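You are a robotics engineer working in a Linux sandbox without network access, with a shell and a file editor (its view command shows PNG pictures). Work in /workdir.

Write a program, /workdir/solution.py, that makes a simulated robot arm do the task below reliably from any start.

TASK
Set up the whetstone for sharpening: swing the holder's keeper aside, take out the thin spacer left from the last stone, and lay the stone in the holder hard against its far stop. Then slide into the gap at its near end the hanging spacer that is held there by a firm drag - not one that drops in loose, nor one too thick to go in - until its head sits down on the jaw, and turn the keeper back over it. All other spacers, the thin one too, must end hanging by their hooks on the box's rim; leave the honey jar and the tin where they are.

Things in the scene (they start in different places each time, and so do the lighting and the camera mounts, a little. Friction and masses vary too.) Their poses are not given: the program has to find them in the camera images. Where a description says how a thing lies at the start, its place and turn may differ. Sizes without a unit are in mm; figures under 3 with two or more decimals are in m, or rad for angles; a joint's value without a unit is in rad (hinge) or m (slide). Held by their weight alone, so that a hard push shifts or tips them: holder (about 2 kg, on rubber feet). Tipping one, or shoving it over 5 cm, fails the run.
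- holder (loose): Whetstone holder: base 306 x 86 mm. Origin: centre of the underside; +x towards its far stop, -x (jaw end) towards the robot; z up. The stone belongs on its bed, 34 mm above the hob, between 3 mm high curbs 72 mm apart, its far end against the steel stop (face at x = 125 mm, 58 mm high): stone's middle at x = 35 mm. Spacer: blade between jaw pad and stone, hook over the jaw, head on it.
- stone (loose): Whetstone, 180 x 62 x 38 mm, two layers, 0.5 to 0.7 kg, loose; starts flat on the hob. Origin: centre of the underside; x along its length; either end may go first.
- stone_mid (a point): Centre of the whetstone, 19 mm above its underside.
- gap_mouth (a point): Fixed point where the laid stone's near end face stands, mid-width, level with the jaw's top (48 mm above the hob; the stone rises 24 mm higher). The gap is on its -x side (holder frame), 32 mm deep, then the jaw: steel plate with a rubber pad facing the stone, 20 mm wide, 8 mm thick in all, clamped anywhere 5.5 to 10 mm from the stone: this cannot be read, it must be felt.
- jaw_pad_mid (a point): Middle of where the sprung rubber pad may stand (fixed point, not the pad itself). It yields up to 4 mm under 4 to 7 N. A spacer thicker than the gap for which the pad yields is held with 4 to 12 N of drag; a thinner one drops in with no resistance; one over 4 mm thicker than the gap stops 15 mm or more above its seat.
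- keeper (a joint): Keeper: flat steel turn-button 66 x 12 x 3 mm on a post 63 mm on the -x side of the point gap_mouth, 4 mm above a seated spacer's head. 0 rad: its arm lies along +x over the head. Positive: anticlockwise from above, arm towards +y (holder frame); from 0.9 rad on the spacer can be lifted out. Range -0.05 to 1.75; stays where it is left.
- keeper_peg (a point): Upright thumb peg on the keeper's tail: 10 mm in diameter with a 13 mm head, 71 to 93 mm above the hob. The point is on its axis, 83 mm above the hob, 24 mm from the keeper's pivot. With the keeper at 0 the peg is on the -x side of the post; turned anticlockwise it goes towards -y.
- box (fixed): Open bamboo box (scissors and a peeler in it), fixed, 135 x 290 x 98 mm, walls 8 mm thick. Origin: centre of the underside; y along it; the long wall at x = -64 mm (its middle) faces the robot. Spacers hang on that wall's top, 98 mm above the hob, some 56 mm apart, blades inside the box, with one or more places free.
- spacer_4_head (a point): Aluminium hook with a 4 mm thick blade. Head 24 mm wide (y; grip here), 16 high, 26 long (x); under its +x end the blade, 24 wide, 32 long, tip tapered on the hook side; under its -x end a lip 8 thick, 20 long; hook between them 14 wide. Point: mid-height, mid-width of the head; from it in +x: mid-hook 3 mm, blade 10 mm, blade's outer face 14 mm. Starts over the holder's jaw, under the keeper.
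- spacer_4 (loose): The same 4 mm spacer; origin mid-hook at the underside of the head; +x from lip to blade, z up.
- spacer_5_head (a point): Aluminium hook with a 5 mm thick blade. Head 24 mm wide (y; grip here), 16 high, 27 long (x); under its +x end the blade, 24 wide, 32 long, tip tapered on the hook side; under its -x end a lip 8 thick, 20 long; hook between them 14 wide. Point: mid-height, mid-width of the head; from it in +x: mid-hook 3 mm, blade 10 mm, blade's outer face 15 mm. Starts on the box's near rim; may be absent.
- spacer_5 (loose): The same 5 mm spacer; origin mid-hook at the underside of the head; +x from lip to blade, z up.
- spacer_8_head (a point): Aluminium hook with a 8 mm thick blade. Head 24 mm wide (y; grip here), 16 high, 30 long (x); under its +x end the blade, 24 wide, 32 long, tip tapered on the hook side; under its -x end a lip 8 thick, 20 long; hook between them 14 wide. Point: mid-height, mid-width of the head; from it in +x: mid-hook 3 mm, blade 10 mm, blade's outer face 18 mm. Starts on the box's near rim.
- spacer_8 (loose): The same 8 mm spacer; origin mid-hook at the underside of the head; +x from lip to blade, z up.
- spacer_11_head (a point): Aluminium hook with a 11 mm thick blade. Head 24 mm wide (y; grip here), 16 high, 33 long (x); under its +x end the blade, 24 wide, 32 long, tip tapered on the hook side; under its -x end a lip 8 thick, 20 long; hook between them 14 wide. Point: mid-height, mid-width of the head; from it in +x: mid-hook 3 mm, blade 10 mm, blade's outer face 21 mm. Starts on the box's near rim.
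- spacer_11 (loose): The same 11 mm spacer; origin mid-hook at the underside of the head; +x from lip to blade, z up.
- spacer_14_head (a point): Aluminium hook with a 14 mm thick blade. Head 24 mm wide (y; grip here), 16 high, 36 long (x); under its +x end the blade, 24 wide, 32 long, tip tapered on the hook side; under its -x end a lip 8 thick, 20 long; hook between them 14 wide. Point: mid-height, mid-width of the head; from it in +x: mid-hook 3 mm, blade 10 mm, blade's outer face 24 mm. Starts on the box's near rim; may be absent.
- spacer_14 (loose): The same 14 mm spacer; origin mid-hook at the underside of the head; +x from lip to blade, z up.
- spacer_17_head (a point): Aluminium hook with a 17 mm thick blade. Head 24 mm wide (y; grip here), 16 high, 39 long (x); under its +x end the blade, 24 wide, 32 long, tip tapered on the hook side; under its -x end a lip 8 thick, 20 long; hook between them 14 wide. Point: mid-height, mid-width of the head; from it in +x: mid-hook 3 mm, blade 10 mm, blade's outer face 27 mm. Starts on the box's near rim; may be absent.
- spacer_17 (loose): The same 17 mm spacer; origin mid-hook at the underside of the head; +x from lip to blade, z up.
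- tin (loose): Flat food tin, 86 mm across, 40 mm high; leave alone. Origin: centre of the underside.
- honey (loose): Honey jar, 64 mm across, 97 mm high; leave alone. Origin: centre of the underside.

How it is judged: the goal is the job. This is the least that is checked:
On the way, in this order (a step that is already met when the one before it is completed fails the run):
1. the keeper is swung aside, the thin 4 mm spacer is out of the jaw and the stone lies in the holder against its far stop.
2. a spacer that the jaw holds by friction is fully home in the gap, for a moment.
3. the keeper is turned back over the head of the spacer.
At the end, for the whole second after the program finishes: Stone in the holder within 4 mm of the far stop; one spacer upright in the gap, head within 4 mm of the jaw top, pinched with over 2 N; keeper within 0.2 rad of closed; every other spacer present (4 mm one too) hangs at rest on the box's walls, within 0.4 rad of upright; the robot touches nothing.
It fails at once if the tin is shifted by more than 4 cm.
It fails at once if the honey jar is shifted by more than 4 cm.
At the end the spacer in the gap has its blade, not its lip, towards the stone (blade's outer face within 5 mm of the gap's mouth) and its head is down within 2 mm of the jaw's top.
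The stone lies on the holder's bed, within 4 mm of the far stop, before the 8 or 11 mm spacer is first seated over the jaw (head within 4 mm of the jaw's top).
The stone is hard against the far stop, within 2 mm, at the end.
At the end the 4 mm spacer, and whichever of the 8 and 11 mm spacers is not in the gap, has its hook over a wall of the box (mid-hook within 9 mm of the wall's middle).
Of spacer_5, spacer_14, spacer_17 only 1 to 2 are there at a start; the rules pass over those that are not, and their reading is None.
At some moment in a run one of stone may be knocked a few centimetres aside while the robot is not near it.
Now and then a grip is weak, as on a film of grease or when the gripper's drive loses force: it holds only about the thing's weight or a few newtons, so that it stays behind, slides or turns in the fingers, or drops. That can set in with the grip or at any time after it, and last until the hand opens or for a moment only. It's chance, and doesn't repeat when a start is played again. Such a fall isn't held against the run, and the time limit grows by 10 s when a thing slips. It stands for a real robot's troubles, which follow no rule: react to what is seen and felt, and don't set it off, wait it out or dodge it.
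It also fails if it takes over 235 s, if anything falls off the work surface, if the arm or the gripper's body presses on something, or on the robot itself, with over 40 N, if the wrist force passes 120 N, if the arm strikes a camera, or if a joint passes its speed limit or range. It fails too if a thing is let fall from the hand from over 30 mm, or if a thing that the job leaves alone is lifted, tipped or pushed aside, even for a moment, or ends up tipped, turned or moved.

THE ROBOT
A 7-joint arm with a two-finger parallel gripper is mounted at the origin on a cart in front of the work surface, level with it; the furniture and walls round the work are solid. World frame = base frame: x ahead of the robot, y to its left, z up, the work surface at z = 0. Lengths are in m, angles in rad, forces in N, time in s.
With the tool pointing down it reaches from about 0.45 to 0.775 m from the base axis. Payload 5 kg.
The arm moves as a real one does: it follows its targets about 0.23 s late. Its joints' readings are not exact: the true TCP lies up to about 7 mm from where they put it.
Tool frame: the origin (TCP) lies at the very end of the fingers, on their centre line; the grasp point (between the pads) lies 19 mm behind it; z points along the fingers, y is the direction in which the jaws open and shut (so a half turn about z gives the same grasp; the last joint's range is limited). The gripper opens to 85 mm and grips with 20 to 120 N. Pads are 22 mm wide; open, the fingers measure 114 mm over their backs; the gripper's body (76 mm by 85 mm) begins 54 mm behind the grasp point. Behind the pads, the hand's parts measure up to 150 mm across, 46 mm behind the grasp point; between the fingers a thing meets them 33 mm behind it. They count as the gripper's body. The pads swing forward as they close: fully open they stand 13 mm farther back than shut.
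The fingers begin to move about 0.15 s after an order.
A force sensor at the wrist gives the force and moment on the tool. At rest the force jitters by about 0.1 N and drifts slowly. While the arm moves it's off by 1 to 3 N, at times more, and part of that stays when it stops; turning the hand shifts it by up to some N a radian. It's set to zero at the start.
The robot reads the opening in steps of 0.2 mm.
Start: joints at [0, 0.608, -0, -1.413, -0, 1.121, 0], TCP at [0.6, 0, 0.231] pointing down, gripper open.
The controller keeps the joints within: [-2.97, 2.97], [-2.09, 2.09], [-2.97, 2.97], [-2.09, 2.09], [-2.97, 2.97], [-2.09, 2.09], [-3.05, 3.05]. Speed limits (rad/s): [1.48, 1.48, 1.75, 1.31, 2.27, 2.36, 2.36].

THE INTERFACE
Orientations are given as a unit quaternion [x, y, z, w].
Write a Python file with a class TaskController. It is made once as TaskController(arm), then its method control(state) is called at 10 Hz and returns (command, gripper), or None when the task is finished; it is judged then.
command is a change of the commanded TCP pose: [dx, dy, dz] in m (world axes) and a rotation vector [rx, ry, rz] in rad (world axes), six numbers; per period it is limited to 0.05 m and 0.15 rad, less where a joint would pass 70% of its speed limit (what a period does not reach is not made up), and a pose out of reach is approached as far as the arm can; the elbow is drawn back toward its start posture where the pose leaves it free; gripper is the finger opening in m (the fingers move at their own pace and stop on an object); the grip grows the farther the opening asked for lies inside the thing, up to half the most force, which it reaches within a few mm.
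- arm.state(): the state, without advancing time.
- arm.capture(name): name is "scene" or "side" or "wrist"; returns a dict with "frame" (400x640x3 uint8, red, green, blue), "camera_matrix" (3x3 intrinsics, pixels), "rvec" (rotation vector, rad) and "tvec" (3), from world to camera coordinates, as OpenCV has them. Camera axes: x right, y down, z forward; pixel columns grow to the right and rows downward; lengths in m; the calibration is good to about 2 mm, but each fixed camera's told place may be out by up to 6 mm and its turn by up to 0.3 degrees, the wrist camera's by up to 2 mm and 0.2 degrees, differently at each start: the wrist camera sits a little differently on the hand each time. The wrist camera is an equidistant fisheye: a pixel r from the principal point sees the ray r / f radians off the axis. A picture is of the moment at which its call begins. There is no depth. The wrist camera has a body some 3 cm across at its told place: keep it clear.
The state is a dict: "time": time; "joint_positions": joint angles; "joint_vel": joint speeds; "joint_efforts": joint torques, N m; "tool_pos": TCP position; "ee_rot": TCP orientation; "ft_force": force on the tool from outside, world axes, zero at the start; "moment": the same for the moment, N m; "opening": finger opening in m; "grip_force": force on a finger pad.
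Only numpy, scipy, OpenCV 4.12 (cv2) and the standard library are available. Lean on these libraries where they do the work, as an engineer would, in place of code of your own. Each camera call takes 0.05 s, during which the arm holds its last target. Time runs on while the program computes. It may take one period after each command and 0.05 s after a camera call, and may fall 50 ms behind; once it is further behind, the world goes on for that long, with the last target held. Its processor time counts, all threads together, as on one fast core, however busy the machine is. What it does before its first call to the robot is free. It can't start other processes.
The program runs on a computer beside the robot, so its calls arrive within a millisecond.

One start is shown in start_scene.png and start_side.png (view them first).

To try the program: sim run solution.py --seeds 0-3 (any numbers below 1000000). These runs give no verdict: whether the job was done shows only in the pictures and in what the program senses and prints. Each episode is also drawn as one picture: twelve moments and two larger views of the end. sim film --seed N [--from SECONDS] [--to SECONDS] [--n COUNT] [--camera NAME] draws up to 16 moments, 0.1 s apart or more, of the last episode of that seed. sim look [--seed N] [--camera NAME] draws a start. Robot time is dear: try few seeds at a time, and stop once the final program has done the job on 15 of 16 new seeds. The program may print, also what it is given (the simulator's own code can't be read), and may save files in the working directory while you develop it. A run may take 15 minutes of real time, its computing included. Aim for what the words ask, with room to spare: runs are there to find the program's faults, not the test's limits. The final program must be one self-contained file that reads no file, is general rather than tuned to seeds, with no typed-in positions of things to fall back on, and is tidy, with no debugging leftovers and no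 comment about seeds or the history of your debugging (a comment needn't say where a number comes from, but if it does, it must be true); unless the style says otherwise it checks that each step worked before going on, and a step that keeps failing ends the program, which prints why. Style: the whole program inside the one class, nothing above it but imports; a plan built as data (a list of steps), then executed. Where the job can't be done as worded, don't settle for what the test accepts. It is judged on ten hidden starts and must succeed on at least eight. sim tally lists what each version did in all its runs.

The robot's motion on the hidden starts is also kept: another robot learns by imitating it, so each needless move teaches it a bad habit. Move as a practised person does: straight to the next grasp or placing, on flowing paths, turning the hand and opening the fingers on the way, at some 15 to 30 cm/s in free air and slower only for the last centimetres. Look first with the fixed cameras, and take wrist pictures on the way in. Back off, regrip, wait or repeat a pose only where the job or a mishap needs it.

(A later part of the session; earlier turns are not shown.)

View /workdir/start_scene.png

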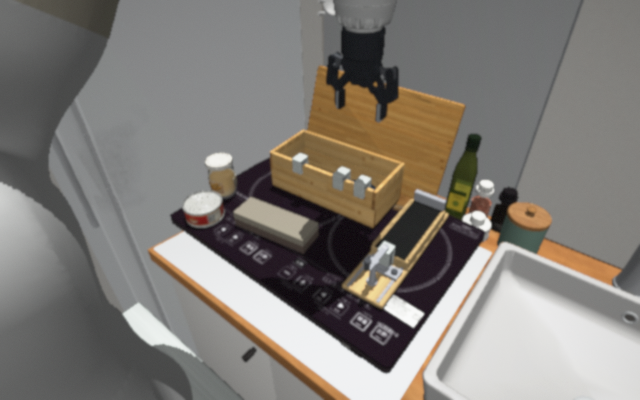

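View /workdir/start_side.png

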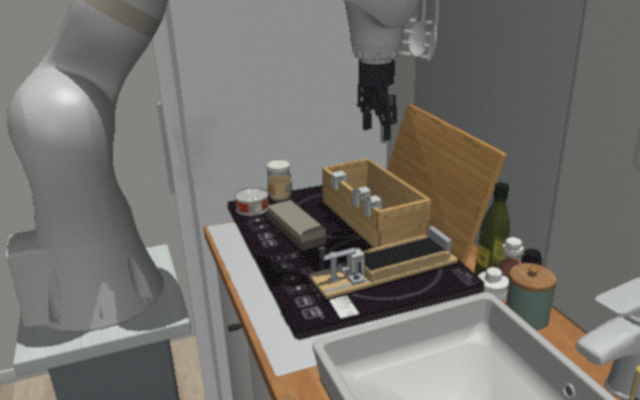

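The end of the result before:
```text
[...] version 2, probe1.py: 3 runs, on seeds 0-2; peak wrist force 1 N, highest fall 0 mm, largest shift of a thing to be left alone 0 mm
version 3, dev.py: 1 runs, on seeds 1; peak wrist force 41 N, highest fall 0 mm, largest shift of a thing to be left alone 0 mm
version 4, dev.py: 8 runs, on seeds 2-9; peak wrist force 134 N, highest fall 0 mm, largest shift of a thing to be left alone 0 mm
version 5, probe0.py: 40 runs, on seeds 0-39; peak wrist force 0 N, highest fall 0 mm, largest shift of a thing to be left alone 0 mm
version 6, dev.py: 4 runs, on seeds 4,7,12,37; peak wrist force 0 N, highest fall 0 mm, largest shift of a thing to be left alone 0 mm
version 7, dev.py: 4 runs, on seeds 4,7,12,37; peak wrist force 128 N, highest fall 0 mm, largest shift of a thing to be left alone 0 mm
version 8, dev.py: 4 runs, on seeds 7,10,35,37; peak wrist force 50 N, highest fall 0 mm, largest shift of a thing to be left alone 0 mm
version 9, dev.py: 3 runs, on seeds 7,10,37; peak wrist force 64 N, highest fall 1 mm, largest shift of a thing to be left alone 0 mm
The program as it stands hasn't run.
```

View /workdir/start_scene.png

```bash
cd /workdir && cat t4.py; cat ld.py; ls pics | head -50; cat keys.txt | head -50
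```

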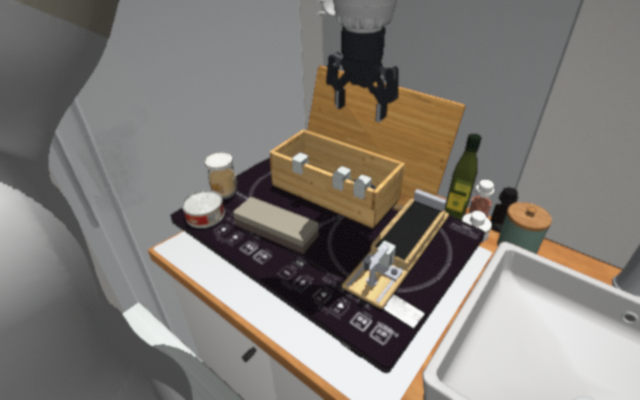

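```text
from w import *
import re,time,io,contextlib
K=dict(re.findall(r'seed (\d+)\s+(\d+)',open('keys.txt').read()))
class A:
    def __init__(s,d): s.d=d
    def state(s): return s.d['state']
    def capture(s,n): return s.d[n]
def start(k):
    d=pickle.load(open(f'd/st_{K[str(k)]}.pkl','rb'));c=TC(A(d));c.state=d['state']
    c.aim=c.sent=c.to_vector(c.hand_pose(c.state));c.trail=np.tile(c.aim,(4,1))
    c.survey();return c
if __name__=='__main__':
  for k in K:
    t=time.time()
    try:
        with contextlib.redirect_stdout(io.StringIO()) as o: c=start(k)
    except TC.Setback as e: print(k,'FAIL',repr(e),o.getvalue());continue
    t=time.time()-t
    print(k,'B',pv(c,c.box)[[0,1,2,3]],'H',pv(c,c.holder)[[0,1,2,3]],'S',pv(c,c.stone.pose)[[0,1,3]],'T',pv(c,c.tin)[:2],[s.size for s in c.spacers[1:]],np.array([s.readings[0][0] for s in c.spacers[1:]]),[round(float(x),2) for x in re.findall(r'\d\.\d+',o.getvalue())],np.array(c.plan_stone_grasp(c.stone.pose))*1000,round(t,1))
import pickle
def load(k):
    f=open(f'd/r_{k}.pkl','rb');o=[[],[],[],[]]
    while True:
        try:
            for a,b in zip(o,pickle.load(f)): a+=b
        except Exception: return o
film_10_1.png
film_18_2.png
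film_18_3.png
film_18_4.png
film_18_5.png
film_18_6.png
film_18_7.png
film_18_8.png
film_18_9.png
film_66_12.png
film_66_37.png
film_66_4.png
film_66_7.png
film_70_10.png
film_70_35.png
film_70_37.png
film_70_7.png
film_73_10.png
film_73_37.png
film_73_7.png
film_9_0.png
film_9_1.png
film_9_2.png
look_1.png
part_0_1.png
part_1_7.png
part_2_37.png
part_3_7.png
part_4_7.png
seed 0     30510 seed 1     31471 seed 2     31670 seed 3     31541 seed 4     31419 seed 5     30273 seed 6     30374 seed 7     30828 seed 8     31397 seed 9     29813 seed 10     31276 seed 11     29869 seed 12     31477 seed 13     31693 seed 14     31053 seed 15     31126 seed 16     31463 seed 17     31064 seed 18     30519 seed 19     31433 seed 20     30848 seed 21     31164 seed 22     30179 seed 23     31589 seed 24     30750 seed 25     31235 seed 26     29331 seed 27     31198 seed 28     29706 seed 29     32129 seed 30     32114 seed 31     31457 seed 32     32504 seed 33     30021 seed 34     32498 seed 35     30500 seed 36     31074 seed 37     31375 seed 38     30039 seed 39     30862 40 run
```

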